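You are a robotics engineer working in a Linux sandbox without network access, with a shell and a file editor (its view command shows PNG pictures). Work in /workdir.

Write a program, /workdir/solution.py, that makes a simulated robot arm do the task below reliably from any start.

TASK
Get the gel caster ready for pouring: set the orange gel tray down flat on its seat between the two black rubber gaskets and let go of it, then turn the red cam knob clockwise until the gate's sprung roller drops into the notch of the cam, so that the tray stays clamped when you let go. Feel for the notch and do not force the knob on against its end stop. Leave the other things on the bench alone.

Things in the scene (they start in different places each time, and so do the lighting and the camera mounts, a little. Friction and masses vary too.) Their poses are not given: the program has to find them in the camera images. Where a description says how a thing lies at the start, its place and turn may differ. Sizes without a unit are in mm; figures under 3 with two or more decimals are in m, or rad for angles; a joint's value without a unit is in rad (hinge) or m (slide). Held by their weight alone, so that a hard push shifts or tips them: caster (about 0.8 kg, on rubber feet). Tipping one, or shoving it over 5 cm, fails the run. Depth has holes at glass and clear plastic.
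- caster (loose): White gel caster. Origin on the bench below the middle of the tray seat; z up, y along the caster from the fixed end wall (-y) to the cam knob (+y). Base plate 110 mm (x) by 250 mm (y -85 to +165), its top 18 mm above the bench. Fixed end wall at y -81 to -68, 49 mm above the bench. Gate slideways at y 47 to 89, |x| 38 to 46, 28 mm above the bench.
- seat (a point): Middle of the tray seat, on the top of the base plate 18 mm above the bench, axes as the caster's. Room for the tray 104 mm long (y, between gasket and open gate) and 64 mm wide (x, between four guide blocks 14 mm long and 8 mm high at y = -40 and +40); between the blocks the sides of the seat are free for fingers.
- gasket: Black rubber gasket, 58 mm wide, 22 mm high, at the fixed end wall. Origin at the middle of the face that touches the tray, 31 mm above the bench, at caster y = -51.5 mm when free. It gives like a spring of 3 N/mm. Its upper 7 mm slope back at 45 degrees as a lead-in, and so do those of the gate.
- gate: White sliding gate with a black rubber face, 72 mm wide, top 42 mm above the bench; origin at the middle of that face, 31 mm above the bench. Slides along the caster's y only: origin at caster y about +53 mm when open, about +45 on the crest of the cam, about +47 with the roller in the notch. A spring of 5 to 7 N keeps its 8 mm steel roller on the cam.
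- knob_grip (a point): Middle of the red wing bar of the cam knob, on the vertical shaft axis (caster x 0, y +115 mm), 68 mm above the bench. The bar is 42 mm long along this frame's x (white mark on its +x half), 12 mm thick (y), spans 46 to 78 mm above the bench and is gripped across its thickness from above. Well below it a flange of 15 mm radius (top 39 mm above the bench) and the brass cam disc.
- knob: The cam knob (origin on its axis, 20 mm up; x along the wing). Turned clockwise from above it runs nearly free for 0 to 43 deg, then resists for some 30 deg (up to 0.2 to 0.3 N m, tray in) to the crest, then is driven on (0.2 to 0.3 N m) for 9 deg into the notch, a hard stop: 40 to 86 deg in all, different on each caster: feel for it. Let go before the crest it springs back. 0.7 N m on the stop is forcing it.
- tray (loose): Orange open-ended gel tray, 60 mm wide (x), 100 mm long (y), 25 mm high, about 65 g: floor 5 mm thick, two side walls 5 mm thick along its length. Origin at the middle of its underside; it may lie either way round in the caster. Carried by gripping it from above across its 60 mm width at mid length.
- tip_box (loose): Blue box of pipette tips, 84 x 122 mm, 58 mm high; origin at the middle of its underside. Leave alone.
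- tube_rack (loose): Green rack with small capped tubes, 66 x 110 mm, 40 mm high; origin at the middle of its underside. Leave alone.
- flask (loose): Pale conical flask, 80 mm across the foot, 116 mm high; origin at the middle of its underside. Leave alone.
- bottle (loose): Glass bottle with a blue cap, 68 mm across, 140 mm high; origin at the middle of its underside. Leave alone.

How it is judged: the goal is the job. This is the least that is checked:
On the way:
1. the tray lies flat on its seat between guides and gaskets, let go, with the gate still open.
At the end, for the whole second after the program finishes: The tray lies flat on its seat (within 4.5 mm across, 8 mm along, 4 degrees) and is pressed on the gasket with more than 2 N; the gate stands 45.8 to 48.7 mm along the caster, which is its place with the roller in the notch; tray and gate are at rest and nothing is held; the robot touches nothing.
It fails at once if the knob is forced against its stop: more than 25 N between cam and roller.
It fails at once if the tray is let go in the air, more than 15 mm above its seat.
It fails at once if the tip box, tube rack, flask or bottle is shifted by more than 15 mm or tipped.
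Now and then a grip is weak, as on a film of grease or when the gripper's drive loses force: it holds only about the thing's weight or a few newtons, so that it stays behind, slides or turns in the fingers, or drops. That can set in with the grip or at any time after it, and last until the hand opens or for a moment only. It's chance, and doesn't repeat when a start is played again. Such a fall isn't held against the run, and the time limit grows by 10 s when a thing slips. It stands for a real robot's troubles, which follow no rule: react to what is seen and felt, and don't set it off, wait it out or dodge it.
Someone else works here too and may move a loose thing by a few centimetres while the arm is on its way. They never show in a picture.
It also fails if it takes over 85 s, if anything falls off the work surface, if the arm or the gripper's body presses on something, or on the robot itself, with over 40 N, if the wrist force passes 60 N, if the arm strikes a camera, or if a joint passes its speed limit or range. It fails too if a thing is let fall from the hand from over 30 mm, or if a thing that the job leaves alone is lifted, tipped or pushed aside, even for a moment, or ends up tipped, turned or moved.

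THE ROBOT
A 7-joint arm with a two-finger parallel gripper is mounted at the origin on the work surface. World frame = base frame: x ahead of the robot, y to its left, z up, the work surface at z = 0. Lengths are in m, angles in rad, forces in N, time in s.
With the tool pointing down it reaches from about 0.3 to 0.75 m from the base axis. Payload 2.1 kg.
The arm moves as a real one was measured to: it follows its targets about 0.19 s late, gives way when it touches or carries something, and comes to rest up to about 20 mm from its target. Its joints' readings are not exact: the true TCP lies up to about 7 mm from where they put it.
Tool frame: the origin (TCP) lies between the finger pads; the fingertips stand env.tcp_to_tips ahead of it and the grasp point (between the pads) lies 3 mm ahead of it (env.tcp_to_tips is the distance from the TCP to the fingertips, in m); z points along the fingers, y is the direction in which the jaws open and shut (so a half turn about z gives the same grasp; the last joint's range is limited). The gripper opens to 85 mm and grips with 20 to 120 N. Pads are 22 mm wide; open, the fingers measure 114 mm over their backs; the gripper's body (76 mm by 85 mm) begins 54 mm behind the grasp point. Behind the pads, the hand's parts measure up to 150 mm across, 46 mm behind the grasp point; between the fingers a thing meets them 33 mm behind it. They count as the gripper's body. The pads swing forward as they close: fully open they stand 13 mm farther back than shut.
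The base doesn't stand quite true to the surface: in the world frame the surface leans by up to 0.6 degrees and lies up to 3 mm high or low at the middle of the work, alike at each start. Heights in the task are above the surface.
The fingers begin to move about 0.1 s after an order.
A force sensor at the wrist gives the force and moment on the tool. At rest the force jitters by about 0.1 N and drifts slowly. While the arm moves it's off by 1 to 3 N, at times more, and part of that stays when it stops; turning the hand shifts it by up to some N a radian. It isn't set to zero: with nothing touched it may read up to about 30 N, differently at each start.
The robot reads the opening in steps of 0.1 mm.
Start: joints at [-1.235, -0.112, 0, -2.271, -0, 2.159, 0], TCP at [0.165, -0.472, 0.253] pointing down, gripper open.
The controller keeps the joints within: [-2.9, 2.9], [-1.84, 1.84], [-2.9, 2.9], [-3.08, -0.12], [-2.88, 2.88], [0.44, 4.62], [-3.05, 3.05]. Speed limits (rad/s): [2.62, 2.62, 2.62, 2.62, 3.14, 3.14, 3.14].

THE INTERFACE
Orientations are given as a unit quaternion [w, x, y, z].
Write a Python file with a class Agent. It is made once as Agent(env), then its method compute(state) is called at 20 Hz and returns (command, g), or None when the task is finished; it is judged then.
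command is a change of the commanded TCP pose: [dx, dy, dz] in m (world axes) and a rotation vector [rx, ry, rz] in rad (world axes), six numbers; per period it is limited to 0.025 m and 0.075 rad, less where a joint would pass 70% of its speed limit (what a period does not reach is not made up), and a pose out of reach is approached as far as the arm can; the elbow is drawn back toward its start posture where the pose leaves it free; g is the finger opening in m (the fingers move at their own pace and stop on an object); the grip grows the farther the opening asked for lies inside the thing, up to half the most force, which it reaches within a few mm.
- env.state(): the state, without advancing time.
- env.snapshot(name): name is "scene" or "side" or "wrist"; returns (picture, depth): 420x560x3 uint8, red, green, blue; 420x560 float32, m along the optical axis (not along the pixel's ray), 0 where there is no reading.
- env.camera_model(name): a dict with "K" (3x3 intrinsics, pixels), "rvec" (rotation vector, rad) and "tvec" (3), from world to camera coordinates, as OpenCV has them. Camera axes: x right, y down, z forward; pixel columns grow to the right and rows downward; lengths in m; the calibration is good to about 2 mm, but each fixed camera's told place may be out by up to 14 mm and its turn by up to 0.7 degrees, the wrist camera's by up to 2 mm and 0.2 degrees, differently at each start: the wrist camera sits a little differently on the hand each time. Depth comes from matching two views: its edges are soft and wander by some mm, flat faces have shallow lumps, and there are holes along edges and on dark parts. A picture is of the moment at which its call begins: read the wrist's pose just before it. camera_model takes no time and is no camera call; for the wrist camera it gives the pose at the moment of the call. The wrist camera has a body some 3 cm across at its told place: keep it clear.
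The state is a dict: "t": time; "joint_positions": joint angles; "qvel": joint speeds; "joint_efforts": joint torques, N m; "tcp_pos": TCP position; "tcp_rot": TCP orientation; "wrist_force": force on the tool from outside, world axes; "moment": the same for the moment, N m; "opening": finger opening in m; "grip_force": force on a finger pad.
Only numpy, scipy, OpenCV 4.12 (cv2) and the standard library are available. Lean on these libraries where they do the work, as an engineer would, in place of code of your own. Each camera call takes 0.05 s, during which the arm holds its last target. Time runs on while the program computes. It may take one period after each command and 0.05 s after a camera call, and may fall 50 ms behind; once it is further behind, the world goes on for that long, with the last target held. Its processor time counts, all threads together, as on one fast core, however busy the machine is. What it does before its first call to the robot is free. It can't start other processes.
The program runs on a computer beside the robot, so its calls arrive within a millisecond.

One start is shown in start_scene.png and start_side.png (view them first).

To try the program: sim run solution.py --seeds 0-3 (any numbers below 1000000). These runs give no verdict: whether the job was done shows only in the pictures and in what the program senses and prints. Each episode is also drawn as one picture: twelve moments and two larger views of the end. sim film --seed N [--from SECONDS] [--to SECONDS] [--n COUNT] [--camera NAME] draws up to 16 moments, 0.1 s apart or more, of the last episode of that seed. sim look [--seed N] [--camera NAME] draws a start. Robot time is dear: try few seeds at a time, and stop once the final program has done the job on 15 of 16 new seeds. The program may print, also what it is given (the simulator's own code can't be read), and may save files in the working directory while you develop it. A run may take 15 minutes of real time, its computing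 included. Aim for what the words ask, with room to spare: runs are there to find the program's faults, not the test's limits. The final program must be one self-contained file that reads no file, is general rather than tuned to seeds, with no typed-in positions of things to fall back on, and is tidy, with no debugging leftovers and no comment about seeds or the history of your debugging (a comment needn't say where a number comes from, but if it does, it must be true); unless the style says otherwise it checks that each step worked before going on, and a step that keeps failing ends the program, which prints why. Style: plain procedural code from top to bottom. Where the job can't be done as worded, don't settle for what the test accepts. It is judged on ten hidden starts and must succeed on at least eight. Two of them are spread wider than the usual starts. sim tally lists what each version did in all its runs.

View /workdir/start_scene.png

View /workdir/start_side.png

```bash
cd /workdir; ls -la; sim --help; sim run --help; sim film --help; sim look --help; nproc; python3 -V
```

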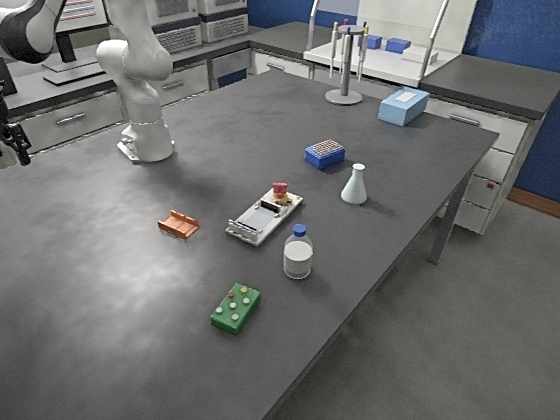

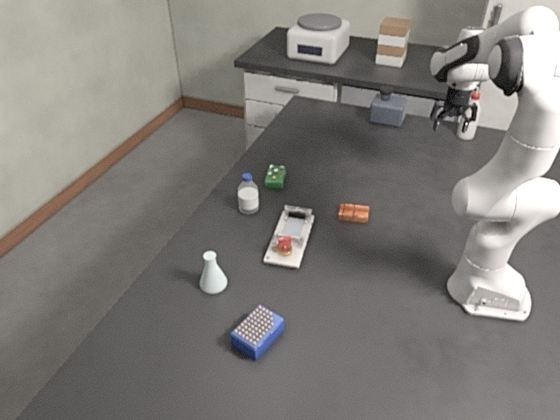

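```text
total 668
drwxr-xr-x  3 agent agent   4096 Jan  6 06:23 .
drwxr-xr-x 23 root  root    4096 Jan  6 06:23 ..
drwxr-xr-x  2 agent agent   4096 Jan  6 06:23 pics
-rw-r--r--  1 agent agent 346741 Jan  1  1970 start_scene.png
-rw-r--r--  1 agent agent 320306 Jan  1  1970 start_side.png
usage: sim [-h] {run,look,film,tally} ...

positional arguments:
  {run,look,film,tally}

options:
  -h, --help            show this help message and exit
usage: sim run [-h] [--seeds SEEDS] [--film] program

positional arguments:
  program

options:
  -h, --help     show this help message and exit
  --seeds SEEDS
  --film
usage: sim film [-h] [--seed SEED] [--from START] [--to STOP] [--n N]
                [--camera CAMERA]

options:
  -h, --help       show this help message and exit
  --seed SEED
  --from START
  --to STOP
  --n N
  --camera CAMERA
usage: sim look [-h] [--seed SEED] [--camera CAMERA]

options:
  -h, --help       show this help message and exit
  --seed SEED
  --camera CAMERA
4
Python 3.13.15
```

```bash
cd /workdir; for s in 1 2 3 4 5 6; do sim look --seed $s; done; sim look --seed 1 --camera wrist; ls pics
cat > probe0.py <<'E'
import numpy as np, pickle, time
class Agent:
    def __init__(s, env):
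        s.env=env
        print([a for a in dir(env) if not a.startswith('_')], env.tcp_to_tips)
        st=env.state(); print(st)
        d={'st':st}
        for n in ('scene','side','wrist'):
            d[n]=(env.camera_model(n),)+tuple(env.snapshot(n))
            print(n,d[n][0])
        pickle.dump(d,open('d0_%d.pkl'%int(time.time()*1000),'wb'))
    def compute(s,st): return None
E
sim run probe0.py --seeds 0-1; ls
```

```text
picture: /workdir/pics/look_1.png
picture: /workdir/pics/look_2.png
picture: /workdir/pics/look_3.png
picture: /workdir/pics/look_4.png
picture: /workdir/pics/look_5.png
picture: /workdir/pics/look_6.png
picture: /workdir/pics/look_7.png
look_1.png
look_2.png
look_3.png
look_4.png
look_5.png
look_6.png
look_7.png
seed 0: ran (1.45 s)
  peaks (forces smoothed over 0.04 s; joint_speed as a share of its limit): {'wrist_N': 0.04, 'joint_speed': 0.0}
  printed:
    ['Unreachable', 'camera_model', 'snapshot', 'state', 'tcp_to_tips'] 0.022
    {'t': 0.0, 'joint_positions': array([-1.23500257e+00, -1.08393501e-01,  4.38147472e-06, -2.26999707e+00,
           -1.29522124e-07,  2.15935151e+00,  4.28210706e-06]), 'qvel': array([-0.00076278, -0.00021295, -0.00062055,  0.00020163,  0.00032367,
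            0.00135378,  0.00035087]), 'joint_efforts': array([ -0.13951183, -27.3063316 ,  -0.22049414,  22.989064  ,
             0.6557764 ,   2.45986365,  -0.04728126]), 'tcp_pos': array([ 0.1647983 , -0.47217968,  0.25208828]), 'tcp_rot': array([-6.51727632e-04,  8.15327281e-01, -5.78999272e-01, -9.18251449e-04]), 'wrist_force': array([ 3.06434185,  5.59541797, -9.35355454]), 'moment': array([ 0.18076487, -0.01373951,  0.04819153]), 'grip_force': 0.0, 'opening': 0.08544}
    scene {'K': array([[382.05814528,   0.        , 276.14327924],
           [  0.        , 382.05814528, 208.41678976],
           [  0.        ,   0.        ,   1.        ]]), 'rvec': array([ 2.1317795 ,  0.77658055, -0.36661706]), 'tvec': array([-0.44744745, -0.1989629 ,  1.44671194])}
    side {'K': array([[472.28684811,   0.        , 280.53052114],
           [  0.        , 472.28684811, 215.905281  ],
           [  0.        ,   0.        ,   1.        ]]), 'rvec': array([ 0.53186262, -2.65791244,  1.2613814 ]), 'tvec': array([0.55431743, 0.21576809, 1.35975291])}
    wrist {'K': array([[301.43047117,   0.        , 280.02542686],
           [  0.        , 301.43047117, 216.32075087],
           [  0.        ,   0.        ,   1.        ]]), 'rvec': array([-2.79961867, -0.47450525, -0.07160287]), 'tvec': array([-0.02321412, -0.51674701,  0.22882619])}
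seed 1: ran (1.45 s)
  peaks (forces smoothed over 0.04 s; joint_speed as a share of its limit): {'wrist_N': 0.04, 'joint_speed': 0.0}
  printed:
    ['Unreachable', 'camera_model', 'snapshot', 'state', 'tcp_to_tips'] 0.022
    {'t': 0.0, 'joint_positions': array([-1.23499981e+00, -1.08390977e-01,  5.39598569e-07, -2.26999981e+00,
            6.48687737e-07,  2.15935880e+00, -1.16304530e-06]), 'qvel': array([-6.53587164e-04,  6.43525110e-05,  8.04049572e-04,  8.47591846e-04,
            4.17404849e-04,  7.86991543e-04,  5.64790650e-04]), 'joint_efforts': array([ -0.13637859, -27.28301735,  -0.20928613,  23.01681701,
             0.67654444,   2.46881795,  -0.0476463 ]), 'tcp_pos': array([ 0.16479813, -0.47218035,  0.25208642]), 'tcp_rot': array([-6.51578969e-04,  8.15328425e-01, -5.78997663e-01, -9.17118328e-04]), 'wrist_force': array([ 0.75195729, -5.54406936, -2.41760099]), 'moment': array([ 0.01667575, -0.0143371 ,  0.01228076]), 'grip_force': 0.0, 'opening': 0.08544}
    scene {'K': array([[382.05814528,   0.        , 276.14327924],
           [  0.        , 382.05814528, 208.41678976],
           [  0.        ,   0.        ,   1.        ]]), 'rvec': array([ 2.10044499,  0.7576332 , -0.36207022]), 'tvec': array([-0.45972237, -0.19811997,  1.43407572])}
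    side {'K': array([[472.28684811,   0.        , 280.53052114],
           [  0.        , 472.28684811, 215.905281  ],
           [  0.        ,   0.        ,   1.        ]]), 'rvec': array([ 0.46536858, -2.65771893,  1.25130106]), 'tvec': array([0.56238365, 0.19390652, 1.38175949])}
    wrist {'K': array([[301.43047117,   0.        , 280.02542686],
           [  0.        , 301.43047117, 216.32075087],
           [  0.        ,   0.        ,   1.        ]]), 'rvec': array([-2.79961867, -0.47450525, -0.07160287]), 'tvec': array([-0.02321538, -0.51674664,  0.22882424])}
2 run
d0_1799216683545.pkl
d0_1799216684734.pkl
pics
probe0.py
start_scene.png
start_side.png
```

```bash
cd /workdir; python3 -c "
import cv2,numpy as np
ims=[cv2.imread('pics/look_%d.png'%i) for i in range(1,8)]
print([i.shape for i in ims])
cv2.imwrite('m.png',np.vstack([np.hstack(ims[0:3]),np.hstack(ims[3:6])]))
"; python3 -c "import matplotlib" 
```

View /workdir/m.png

View /workdir/pics/look_7.png

```text
[(420, 560, 3), (420, 560, 3), (420, 560, 3), (420, 560, 3), (420, 560, 3), (420, 560, 3), (420, 560, 3)]
Traceback (most recent call last):
  File "<string>", line 1, in <module>
    import matplotlib
ModuleNotFoundError: No module named 'matplotlib'
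```

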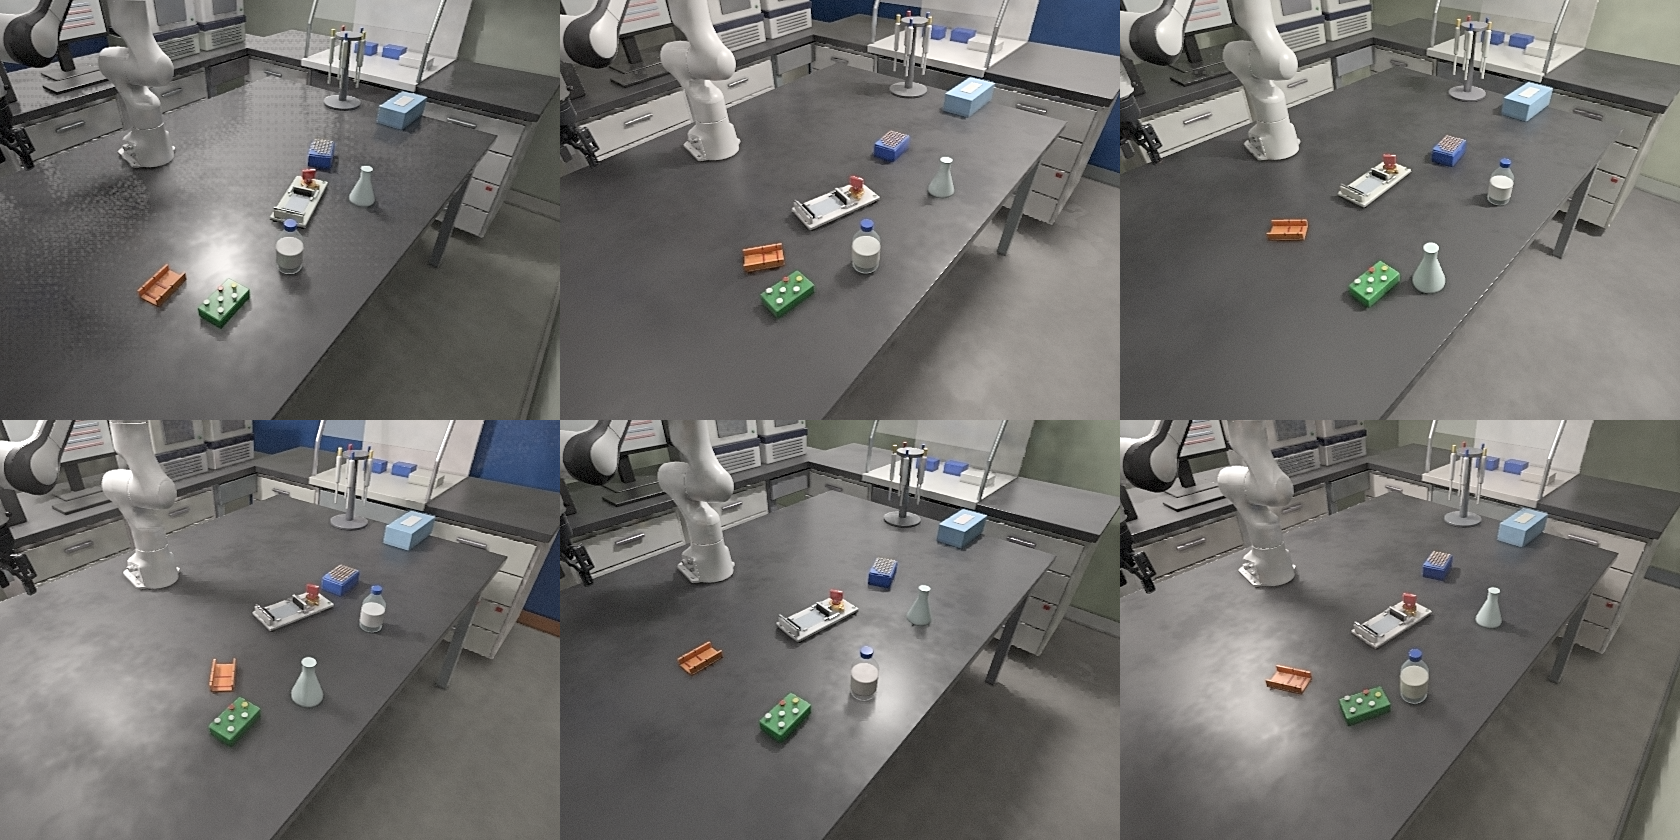

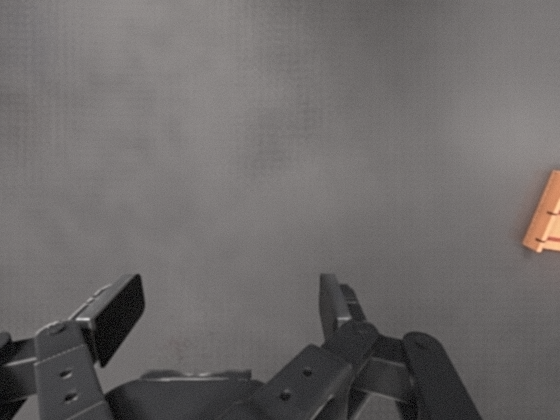

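```bash
cd /workdir; cat > a0.py <<'E'
import pickle,glob,numpy as np,cv2
from scipy.spatial.transform import Rotation as R
np.set_printoptions(precision=4,suppress=True)
def cloud(m,d):
    K=m['K'];v,u=np.indices(d.shape)
    P=np.dstack([(u-K[0,2])/K[0,0]*d,(v-K[1,2])/K[1,1]*d,d])
    return (P-m['tvec'])@R.from_rotvec(m['rvec']).as_matrix()
rows=[]
for f in sorted(glob.glob('d0_*')):
    d=pickle.load(open(f,'rb'));st=d['st']
    Rt=R.from_quat(st['tcp_rot'],scalar_first=True).as_matrix()
    for n in ('scene','side','wrist'):
        m,im,dp=d[n];Rc=R.from_rotvec(m['rvec']).as_matrix();c=-Rc.T@m['tvec'];print(n,c)
        if n=='wrist': print(Rt.T@(c-st['tcp_pos']));print(Rt.T@Rc.T)
        P=cloud(m,dp);h=cv2.applyColorMap(np.clip((P[...,2]+.02)/.1*255,0,255).astype('uint8'),cv2.COLORMAP_JET);h[dp==0]=0
        rows.append(np.hstack([im[...,::-1],h]))
        hsv=cv2.cvtColor(im,cv2.COLOR_RGB2HSV)
        if n!='wrist':
            k=(hsv[...,1]>90)&((hsv[...,0]<25)|(hsv[...,0]>170))&(dp>0)
            N,l=cv2.connectedComponents(k.astype('uint8'))
            for i in range(1,N):
                if (l==i).sum()>15: print('  ',(l==i).sum(),np.median(P[l==i],0),np.median(hsv[l==i],0))
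cv2.imwrite('m.png',np.vstack(rows[:3]))
E
python3 a0.py
```

View /workdir/m.png

```text
scene [ 1.1515 -0.6991  0.7017]
   172 [0.5761 0.186  0.0459] [  3.  133.  111.5]
   18 [ 0.9741  1.2424 -0.3523] [  1.5 121.5  79. ]
   985 [ 0.5465 -0.3862 -0.0008] [ 11. 130. 138.]
side [0.181  1.0749 1.0368]
   85 [ 0.5401 -1.4196  0.2533] [13. 93. 91.]
   56 [ 0.5415 -1.4232  0.1399] [13. 94. 87.]
   26 [ 0.0942 -0.9231  0.1802] [  1. 127.  94.]
   362 [ 0.5388 -0.377  -0.004 ] [ 10.  120.  107.5]
   221 [0.5591 0.1939 0.037 ] [  3. 122. 105.]
wrist [ 0.1619 -0.3926  0.3735]
[-0.0763 -0.0235 -0.1213]
[[ 0.0002  0.9531  0.3027]
 [-1.     -0.0001  0.001 ]
 [ 0.001  -0.3027  0.9531]]
scene [ 1.1451 -0.6801  0.7477]
   17 [ 0.9751  1.2416 -0.3298] [  1. 124.  64.]
   88 [0.5927 0.0603 0.0723] [  3.  101.5 126. ]
   855 [ 0.4917 -0.3432  0.0205] [ 11. 131. 144.]
side [0.1813 1.0615 1.0214]
   25 [ 0.0932 -0.9041  0.1702] [  1. 132.  84.]
   476 [ 0.4833 -0.3327 -0.0068] [ 10. 116. 181.]
   179 [0.5789 0.0764 0.035 ] [  1. 124. 174.]
wrist [ 0.1619 -0.3926  0.3735]
[-0.0763 -0.0235 -0.1213]
[[ 0.0002  0.9531  0.3027]
 [-1.     -0.0001  0.001 ]
 [ 0.001  -0.3027  0.9531]]
```

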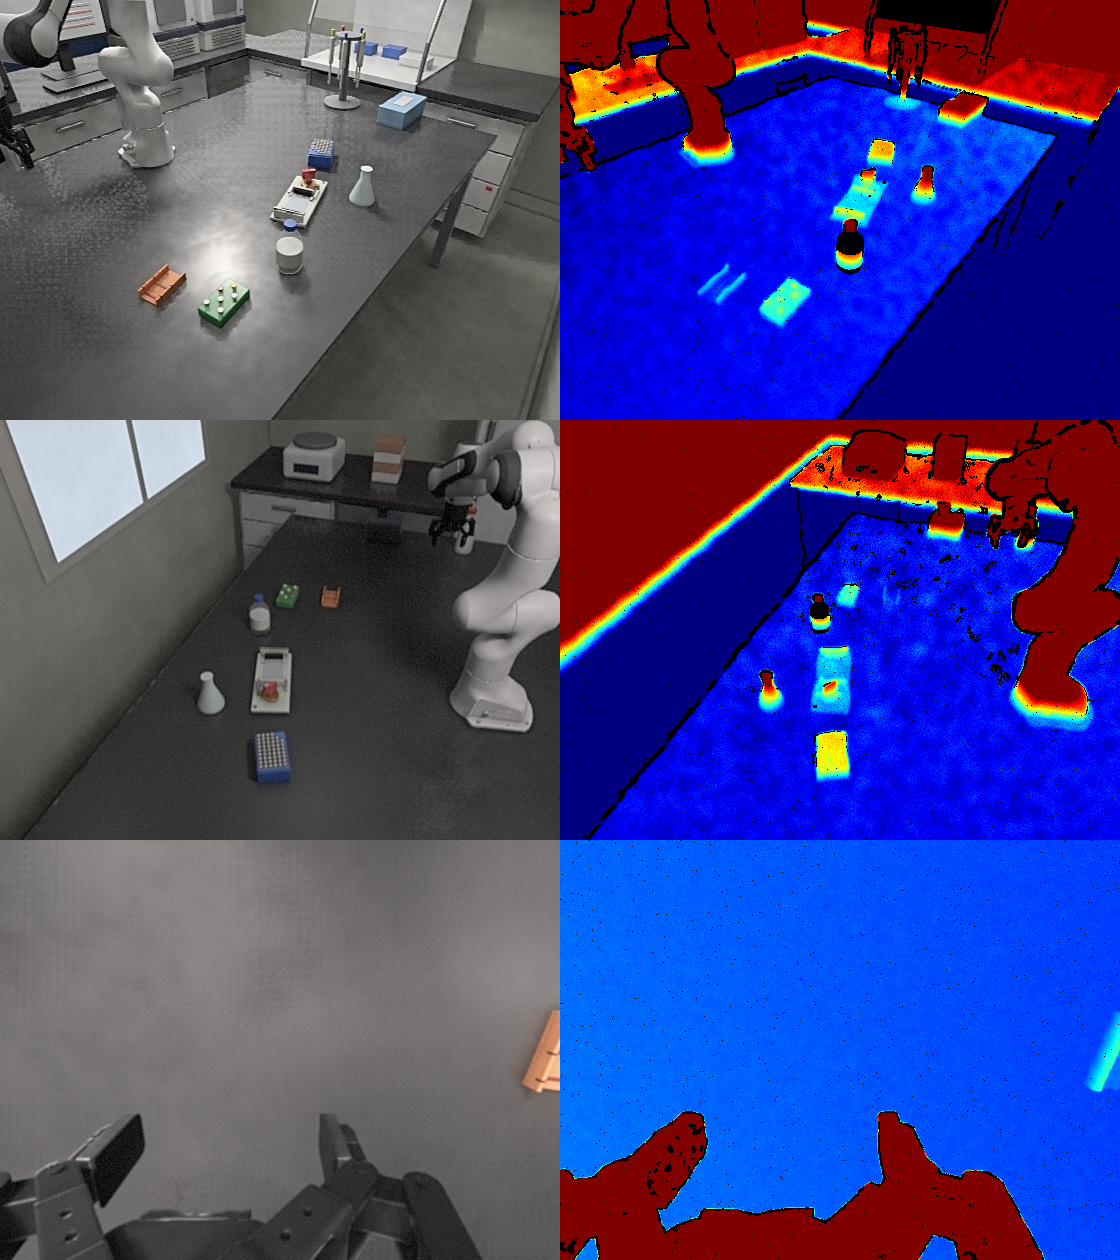

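```bash
cd /workdir; mkdir -p data; mv d0_* data; cat > probe1.py <<'E'
import numpy as np, pickle, time, cv2
from scipy.spatial.transform import Rotation as R
def cloud(m,d):
    K=m['K'];v,u=np.indices(d.shape)
    P=np.dstack([(u-K[0,2])/K[0,0]*d,(v-K[1,2])/K[1,1]*d,d])
    return (P-m['tvec'])@R.from_rotvec(m['rvec']).as_matrix()
def down(y): return R.from_euler('z',y)*R.from_euler('x',np.pi)
class Agent:
    def __init__(s, env):
        s.env=env; s.log=[]; s.pics=[]; s.gen=s.run()
        st=env.state(); s.p=st['tcp_pos'].copy(); s.r=R.from_quat(st['tcp_rot'],scalar_first=True)
    def step(s,p,r):
        c=np.r_[p-s.p,(r*s.r.inv()).as_rotvec()]; s.p=p.copy(); s.r=r
        s.log.append((s.st,p.copy(),r.as_quat()))
        yield c,.085
    def move(s,p,y,T,hold=1.):
        p0=s.p.copy();r0=s.r;dr=(down(y)*r0.inv()).as_rotvec();n=int(T*20)
        for i in range(1,n+1+int(hold*20)):
            a=min(1,i/n);a=a*a*(3-2*a)
            yield from s.step(p0+a*(np.array(p)-p0),R.from_rotvec(a*dr)*r0)
        print(np.round(p,3),np.round((s.st['tcp_pos']-s.p)*1e3,1),np.round(np.degrees((R.from_quat(s.st['tcp_rot'],scalar_first=True)*s.r.inv()).as_rotvec()),2),np.round(s.st['wrist_force'],1),np.round(s.st['moment'],2))
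    def snap(s,n='wrist'):
        st=s.env.state();m=s.env.camera_model(n);im,d=s.env.snapshot(n);s.pics.append((n,st,m,im,d));return m,im,d
    def run(s):
        s.snap('side');m,im,d=s.snap('scene');P=cloud(m,d);h=cv2.cvtColor(im,cv2.COLOR_RGB2HSV)
        ok=(h[...,1]>90)&(d>0)&(P[...,0]>.25)&(P[...,0]<.8)&(abs(P[...,1])<.6)&(P[...,2]<.12)
        tray=np.median(P[ok&(h[...,0]>7)&(h[...,0]<16)],0);knob=np.median(P[ok&((h[...,0]<5)|(h[...,0]>172))&(P[...,2]>.04)],0)
        print(tray,knob)
        yield from s.move([tray[0],tray[1],.16],-1.57,2.5);s.snap()
        yield from s.move([tray[0],tray[1],.08],-1.57,1.);s.snap()
        yield from s.move([tray[0],tray[1],.22],-1.57,1.,0)
        yield from s.move([knob[0],knob[1]-.115,.22],-1.57,2);s.snap()
        yield from s.move([knob[0],knob[1]-.115,.13],-1.57,1);s.snap()
        yield from s.move([knob[0],knob[1]-.03,.13],-1.57,1);s.snap()
        p=s.p.copy()
        for ax in range(3):
            for dd in (.01,-.01,0):
                q=p.copy();q[ax]+=dd
                yield from s.move(q,-1.57,1.5,.3)
        yield from s.move(p,-2.4,2);s.snap()
        yield from s.move(p,-.7,3);s.snap()
        pickle.dump((s.log,s.pics),open('data/p1_%d.pkl'%int(time.time()*1000),'wb'))
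    def compute(s,st):
        s.st=st
        return next(s.gen,None)
E
sim run probe1.py --seeds 0-2
cat > a1.py <<'E'
exec(open('a0.py').read().split('rows=[]')[0])
for j,f in enumerate(sorted(glob.glob('data/p1_*'))):
    log,pics=pickle.load(open(f,'rb'))
    ims=[p[3][...,::-1] for p in pics[2:8]]
    cv2.imwrite('m%d.png'%j,np.vstack([np.hstack(ims[:3]),np.hstack(ims[3:])]))
E
python3 a1.py
```

View /workdir/m0.png

View /workdir/m1.png

```text
seed 0: ran (38.45 s)
  peaks (forces smoothed over 0.04 s; joint_speed as a share of its limit): {'wrist_N': 1.05, 'joint_speed': 0.26}
  printed:
    [ 0.49301772 -0.34226126  0.02083075] [0.59308982 0.05990067 0.08242531]
    [ 0.493 -0.342  0.16 ] [-5.9  1.9 -1.6] [0.21 0.49 0.91] [ 3.7  5.6 -9.7] [ 0.19 -0.07  0.06]
    [ 0.493 -0.342  0.08 ] [-2.8 -1.  -2.7] [0.21 0.97 0.88] [ 3.7  5.4 -9.3] [ 0.18 -0.08  0.05]
    [ 0.493 -0.342  0.22 ] [  2.7  -5.2 -18. ] [-1.13 -0.28  0.12] [ 5.3  5.4 -8.2] [ 0.25 -0.07  0.07]
    [ 0.593 -0.055  0.22 ] [-3.1 -0.2 -2.8] [ 0.09 -0.54  0.84] [ 3.9  5.  -9.2] [ 0.19 -0.05  0.07]
    [ 0.593 -0.055  0.13 ] [-1.6 -0.7 -2.6] [0.18 1.12 0.8 ] [ 4.1  5.1 -9.6] [ 0.19 -0.11  0.05]
    [0.593 0.03  0.13 ] [ 0.3 -1.1 -2.7] [-0.03  1.13  0.98] [ 4.   5.1 -9.4] [ 0.18 -0.14  0.05]
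    [0.603 0.03  0.13 ] [-7.3 -2.5 -0.8] [-0.49  0.85  0.98] [ 4.1  4.9 -9.7] [ 0.2  -0.1   0.05]
    [0.583 0.03  0.13 ] [ 3.9 -2.2 -5.8] [-0.64  1.29  1.04] [ 3.9  5.  -9.4] [ 0.2  -0.12  0.07]
    [0.593 0.03  0.13 ] [-4.8 -2.7 -4.8] [-0.66  1.08  0.91] [ 4.3  5.2 -9.5] [ 0.18 -0.1   0.04]
    [0.593 0.04  0.13 ] [-4.9 -3.  -4.5] [-0.6   1.04  1.39] [ 4.1  5.4 -9.4] [ 0.2  -0.11  0.07]
    [0.593 0.02  0.13 ] [-4.1  0.3 -4.5] [-1.    1.03 -0.1 ] [ 4.4  5.6 -9.8] [ 0.22 -0.11  0.06]
    [0.593 0.03  0.13 ] [-4.3 -5.1 -4.5] [-0.97  1.03  0.33] [ 3.9  5.2 -9.1] [ 0.22 -0.11  0.05]
    [0.593 0.03  0.14 ] [ 0.2 -4.9 -8.1] [-0.93  0.3   0.33] [ 3.9  5.2 -9.7] [ 0.21 -0.07  0.05]
    [0.593 0.03  0.12 ] [-2.2 -4.9  0.6] [-0.96  1.06  0.35] [ 4.   5.4 -9.6] [ 0.22 -0.11  0.05]
    [0.593 0.03  0.13 ] [-1.5 -4.9 -7.5] [-0.96  0.87  0.34] [ 4.1  6.  -9.6] [ 0.23 -0.08  0.06]
    [0.593 0.03  0.13 ] [-1.5 -2.6 -7.1] [-0.6   0.85  1.25] [ 5.7  3.2 -9. ] [ 0.14 -0.2   0.06]
    [0.593 0.03  0.13 ] [-1.4  0.3 -6.6] [-0.06  0.8  -0.77] [ 1.5  5.5 -9.3] [0.15 0.02 0.05]
seed 1: ran (38.45 s)
  peaks (forces smoothed over 0.04 s; joint_speed as a share of its limit): {'wrist_N': 1.08, 'joint_speed': 0.26}
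  printed:
    [ 5.48267251e-01 -3.85359167e-01 -2.99256755e-04] [0.57300195 0.18873688 0.0580018 ]
    [ 0.548 -0.385  0.16 ] [-1.8 -1.7 -3.6] [-0.82 -0.65  1.04] [ 0.5 -5.3 -2.8] [ 0.02 -0.01  0.02]
    [ 0.548 -0.385  0.08 ] [-4.1  0.1 -3.5] [0.16 0.98 0.46] [ 0.1 -5.7 -2.2] [-0.01 -0.06  0.04]
    [ 0.548 -0.385  0.22 ] [  2.8  -5.1 -17.7] [-1.12 -0.39 -0.07] [-1.  -7.1 -1.1] [ 0.02 -0.02  0.03]
    [0.573 0.074 0.22 ] [-4.4 -0.9 -3.5] [-0.04  1.26  0.75] [ 0.3 -5.5 -2.1] [-0.01 -0.08  0.05]
    [0.573 0.074 0.13 ] [-1.9 -0.6 -2.5] [0.   1.24 0.7 ] [ 0.5 -5.6 -2.6] [ 0.   -0.08  0.05]
    [0.573 0.159 0.13 ] [-5.8 -2.5 -1.3] [-0.12  0.45  0.97] [ 0.5 -5.5 -2.3] [-0.01 -0.06  0.04]
    [0.583 0.159 0.13 ] [-4.  -3.1 -1.7] [-0.44 -0.2   0.77] [ 0.2 -5.9 -2.7] [ 0.01 -0.02  0.03]
    [0.563 0.159 0.13 ] [ 5.9 -0.6 -6.6] [-0.73  0.6   1.14] [ 0.3 -5.3 -2.2] [ 0.03 -0.06  0.03]
    [0.573 0.159 0.13 ] [-2.6 -3.  -5.8] [-0.77  0.48  0.81] [ 0.4 -6.4 -2. ] [ 0.01 -0.06  0.03]
    [0.573 0.169 0.13 ] [-3.2 -3.5 -4.1] [-0.62  0.28  1.4 ] [ 0.2 -6.2 -2.2] [ 0.01 -0.05  0.02]
    [0.573 0.149 0.13 ] [ 1.1  1.  -4.1] [-1.03  0.18 -0.02] [ 0.3 -5.6 -2.4] [ 0.01 -0.03  0.03]
    [0.573 0.159 0.13 ] [-0.  -4.9 -4.1] [-1.    0.18  0.38] [ 0.  -5.3 -2.4] [ 0.   -0.04  0.05]
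    [0.573 0.159 0.14 ] [ 2.7 -4.2 -8.9] [-0.85 -0.35  0.38] [ 0.2 -5.9 -2.6] [ 0.01 -0.02  0.03]
    [0.573 0.159 0.12 ] [-1.  -5.1  0.2] [-1.13  0.66  0.39] [ 0.4 -5.8 -2.4] [ 0.02 -0.06  0.05]
    [0.573 0.159 0.13 ] [-0.2 -4.9 -8. ] [-1.08  0.48  0.39] [ 0.1 -5.9 -2.3] [ 0.02 -0.05  0.03]
    [0.573 0.159 0.13 ] [-0.7 -2.5 -7.5] [-0.69  0.55  1.25] [-1.8 -5.8 -1.8] [-0.06 -0.05  0.07]
    [0.573 0.159 0.13 ] [-1.2  0.2 -7. ] [-0.22  0.59 -0.76] [ 1.8 -4.6 -1.9] [ 0.02  0.01 -0.02]
seed 2: ran (38.45 s)
  peaks (forces smoothed over 0.04 s; joint_speed as a share of its limit): {'wrist_N': 1.07, 'joint_speed': 0.26}; upsets: ['tray was moved 19 mm at 2.0 s']
  printed:
    [ 0.56199996 -0.26137268  0.0049389 ] [0.58197279 0.09715395 0.06071023]
    [ 0.562 -0.261  0.16 ] [-3.8 -1.3 -3.1] [-0.56 -0.05  0.97] [-0.1 -2.5 -7.5] [ 0.01 -0.14  0.04]
    [ 0.562 -0.261  0.08 ] [-2.8 -1.  -3.2] [-0.06  1.08  0.3 ] [-0.4 -2.2 -8.1] [-0.02 -0.17  0.03]
    [ 0.562 -0.261  0.22 ] [  3.5  -4.2 -18. ] [-1.15 -0.41 -0.57] [ 0.2 -2.1 -8. ] [ 0.   -0.13  0.06]
    [ 0.582 -0.018  0.22 ] [ 4.7 -2.  -5. ] [-0.25  0.87  1.11] [-0.4 -2.5 -7.9] [ 0.   -0.17  0.04]
    [ 0.582 -0.018  0.13 ] [-1.8 -2.  -2.6] [-0.28  1.17  1.14] [-0.1 -2.6 -7.9] [ 0.   -0.16  0.02]
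    [0.582 0.067 0.13 ] [-5.1 -2.5 -2.5] [-0.39  1.12  1.1 ] [-0.1 -2.4 -8.4] [ 0.01 -0.19  0.04]
    [0.592 0.067 0.13 ] [-6.5 -3.3 -0.8] [-0.67  0.52  0.99] [-0.5 -1.9 -7.8] [ 0.01 -0.16  0.03]
    [0.572 0.067 0.13 ] [ 3.9 -1.9 -5.8] [-0.73  1.29  1.03] [-0.3 -2.2 -8.4] [ 0.01 -0.19  0.04]
    [0.582 0.067 0.13 ] [-4.7 -3.  -4.8] [-0.75  1.07  0.85] [-0.6 -1.9 -8.2] [ 0.01 -0.18  0.03]
    [0.582 0.077 0.13 ] [-5.  -3.4 -4.1] [-0.67  0.97  1.39] [-0.4 -2.2 -8.1] [ 0.   -0.15  0.04]
    [0.582 0.057 0.13 ] [-3.1  0.3 -4.1] [-1.05  0.94 -0.1 ] [-0.4 -2.7 -8.1] [ 0.02 -0.17  0.04]
    [0.582 0.067 0.13 ] [-3.6 -5.2 -4.1] [-1.01  0.94  0.33] [-0.3 -2.7 -7.9] [ 0.02 -0.16  0.06]
    [0.582 0.067 0.14 ] [ 0.4 -4.8 -8.1] [-0.94  0.27  0.32] [-0.6 -2.9 -8.2] [ 0.02 -0.17  0.04]
    [0.582 0.067 0.12 ] [-2.  -5.   0.6] [-1.02  1.03  0.34] [-0.1 -2.5 -8.2] [ 0.01 -0.17  0.02]
    [0.582 0.067 0.13 ] [-1.3 -4.9 -7.5] [-1.    0.84  0.34] [-0.5 -2.6 -7.7] [ 0.01 -0.17  0.03]
    [0.582 0.067 0.13 ] [-1.4 -2.6 -7.1] [-0.65  0.85  1.27] [-1.4 -2.7 -7.8] [-0.13 -0.14  0.04]
    [0.582 0.067 0.13 ] [-1.5  0.4 -6.7] [-0.08  0.84 -0.79] [-0.2 -1.8 -7.9] [ 0.11 -0.09  0.02]
seed 0 drawn, picture: /workdir/pics/film_5_0.png
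seed 1 drawn, picture: /workdir/pics/film_5_1.png
seed 2 drawn, picture: /workdir/pics/film_5_2.png
3 run
```

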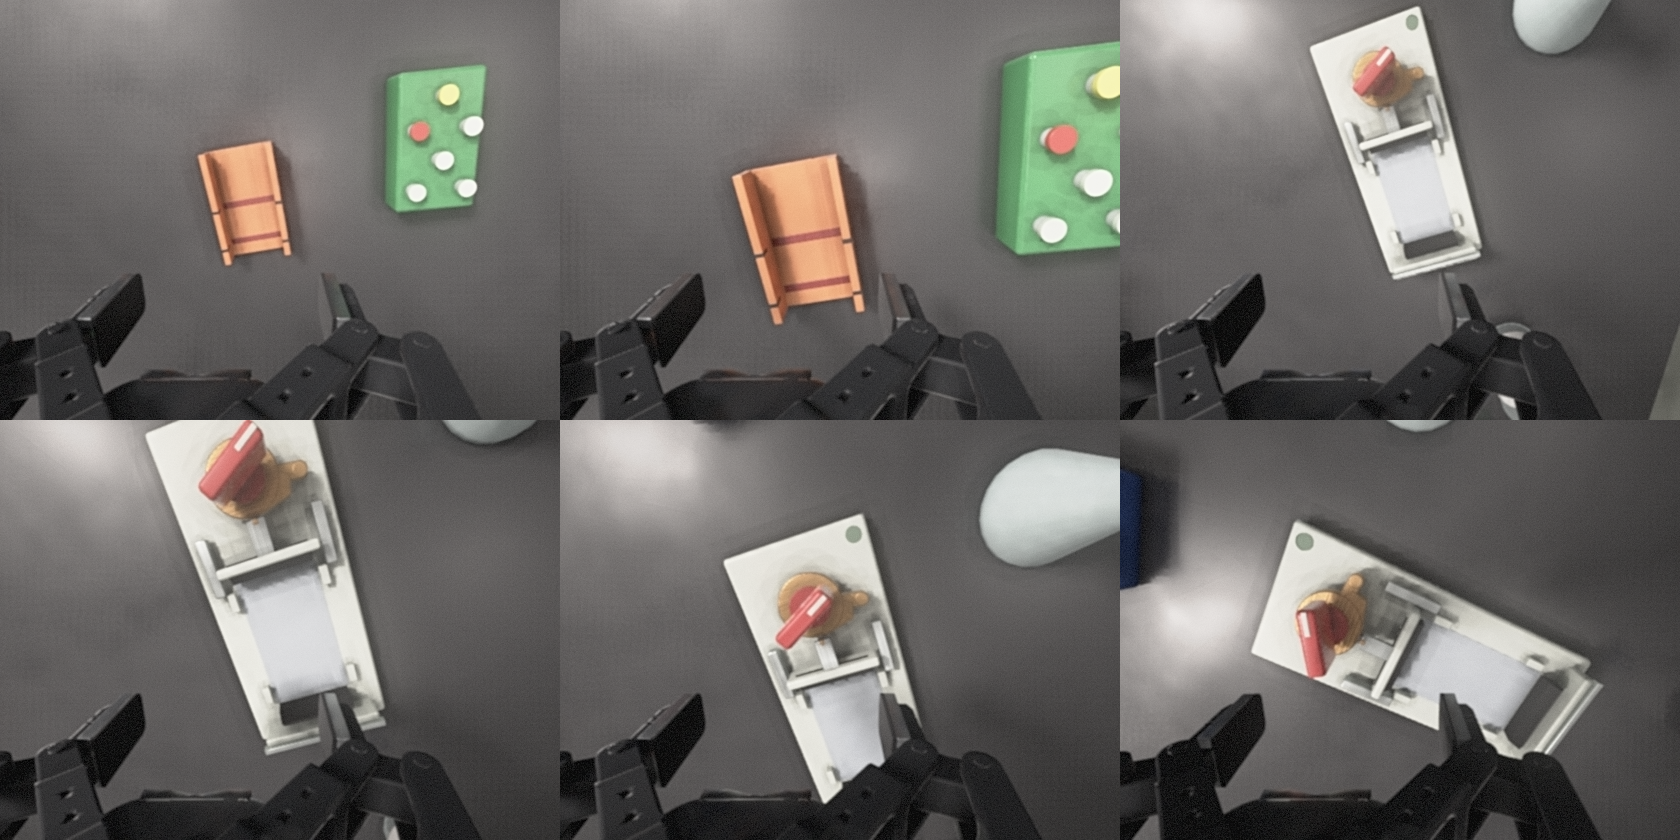

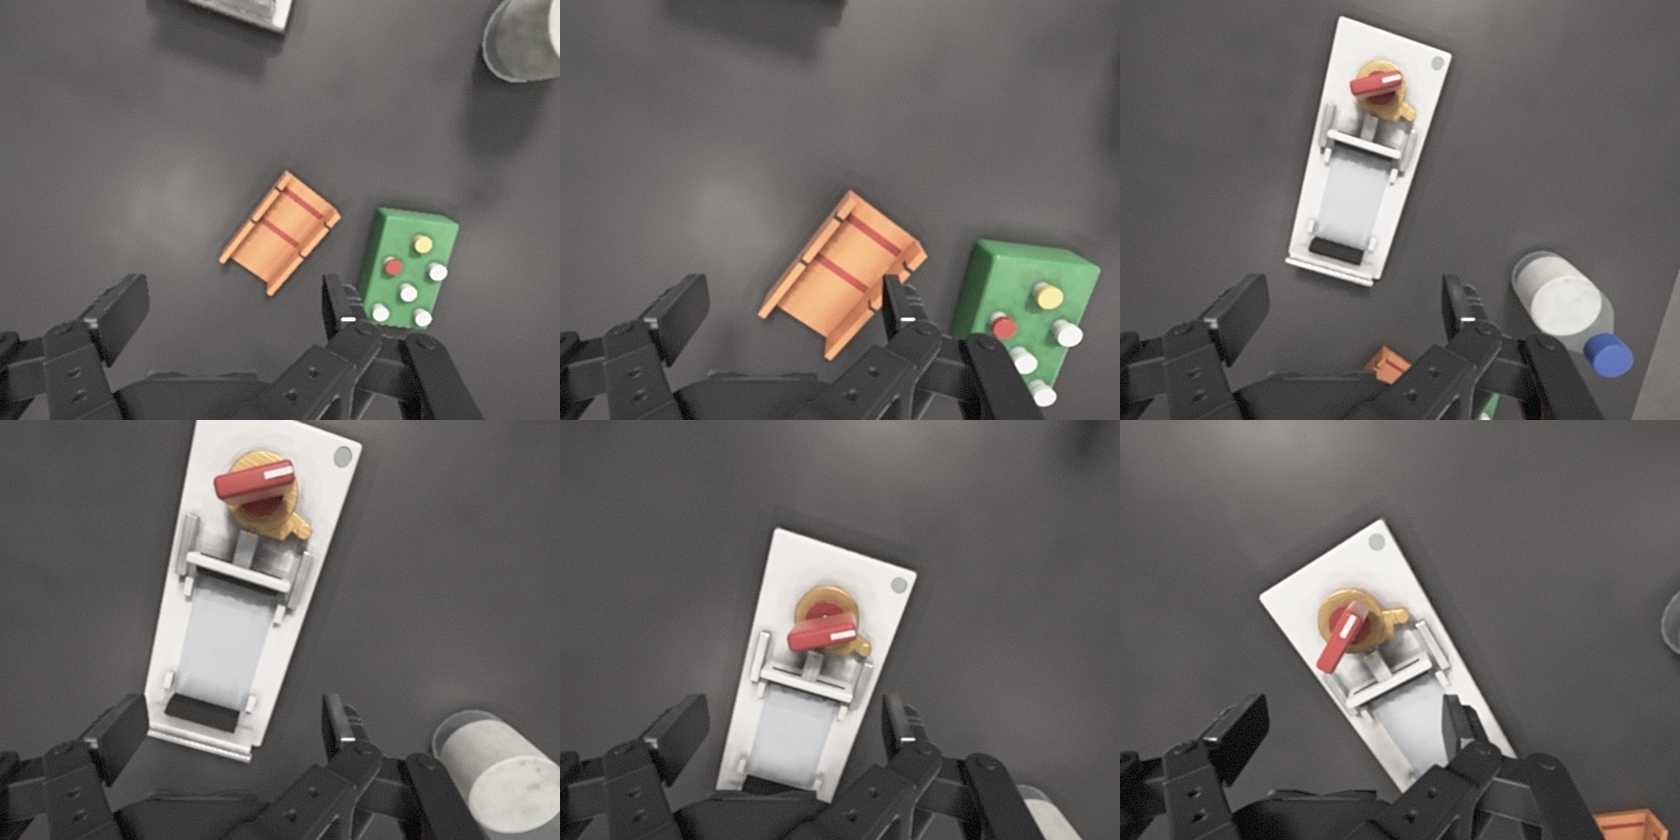

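```bash
cd /workdir; cat > a2.py <<'E'
exec(open('a0.py').read().split('rows=[]')[0])
rows=[]
for j,f in enumerate(sorted(glob.glob('data/p1_*'))):
    log,pics=pickle.load(open(f,'rb'))
    for n,st,m,im,d in pics[2:]:
        P=cloud(m,d);k=(d>0)&(abs(P[...,2])<.012);Q=P[k]
        c=st['tcp_pos']
        for it in range(4):
            A=np.c_[Q[:,:2]-c[:2],np.ones(len(Q))];w=np.linalg.lstsq(A,Q[:,2],rcond=None)[0];r=Q[:,2]-A@w;Q=Q[abs(r)<2.5*r.std()]
        print(j,c,np.degrees(w[:2]),w[2]*1e3,r.std()*1e3)
    if j==1:
      for i in (3,5):
        n,st,m,im,d=pics[i];P=cloud(m,d);h=cv2.applyColorMap(np.clip((P[...,2]+.01)/.09*255,0,255).astype('uint8'),cv2.COLORMAP_JET);h[d==0]=0
        rows.append(cv2.resize(np.hstack([im[:380,100:400,::-1],h[:380,100:400]]),None,fx=2.5,fy=2.5,interpolation=cv2.INTER_CUBIC))
cv2.imwrite('m.png',np.vstack(rows))
E
python3 a2.py
```

View /workdir/m.png

```text
0 [ 0.5465 -0.3871  0.1564] [-0.1643 -0.5992] 3.9356680297775197 0.6589931429847761
0 [ 0.5441 -0.3852  0.0765] [-0.1294 -0.5407] 3.6746673438234274 0.6193609119847003
0 [0.5686 0.0728 0.2165] [ 0.2544 -0.6463] 3.7054401234293564 0.707858869887594
0 [0.5711 0.0732 0.1275] [ 0.2496 -0.5496] 3.39924610950675 0.6389008804194201
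0 [0.5672 0.1562 0.1287] [ 0.3259 -0.5388] 3.5433378556885735 0.6437087958445664
0 [0.5723 0.1562 0.1225] [ 0.2792 -0.3864] 3.7072294758256787 0.6446635327177368
0 [0.5718 0.1589 0.123 ] [ 0.4302 -0.6081] 3.541471751659617 0.6552406655666642
1 [ 0.5582 -0.2626  0.1569] [ 0.0754 -0.5627] 3.1284276927475605 0.6667765167603737
1 [ 0.5592 -0.2624  0.0768] [ 0.1091 -0.4909] 2.8011605213580695 0.623600828104748
1 [ 0.5867 -0.0199  0.215 ] [ 0.2999 -0.5983] 3.4740300193088705 0.7139767126395883
1 [ 0.5801 -0.0199  0.1274] [ 0.3036 -0.5093] 2.972216746974256 0.6444844108151865
1 [0.5769 0.0647 0.1275] [ 0.3817 -0.4983] 3.009566741723229 0.6479850058230889
1 [0.5805 0.0645 0.1229] [ 0.3376 -0.4701] 3.162680732226239 0.6450596398767471
1 [0.5804 0.0676 0.1233] [ 0.3924 -0.4835] 2.969359544553153 0.6503911328455997
2 [ 0.4871 -0.3404  0.1584] [-0.2643 -0.5316] 3.1176458833029987 0.666948623517704
2 [ 0.4902 -0.3433  0.0773] [-0.2201 -0.4674] 2.903927197241682 0.6240334884614844
2 [ 0.59   -0.0553  0.2172] [ 0.0131 -0.6466] 3.9367575928387244 0.7164205705341118
2 [ 0.5915 -0.0558  0.1274] [ 0.0233 -0.5647] 3.6688169147020533 0.6441583796475638
2 [0.5934 0.0288 0.1273] [ 0.0984 -0.5593] 3.736425606893259 0.65498653467068
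2 [0.5916 0.0273 0.1229] [ 0.1025 -0.3222] 3.8524952995379764 0.64324562962618
2 [0.5917 0.0302 0.1234] [ 0.2256 -0.7144] 3.6622155570013804 0.6454674873168516
```

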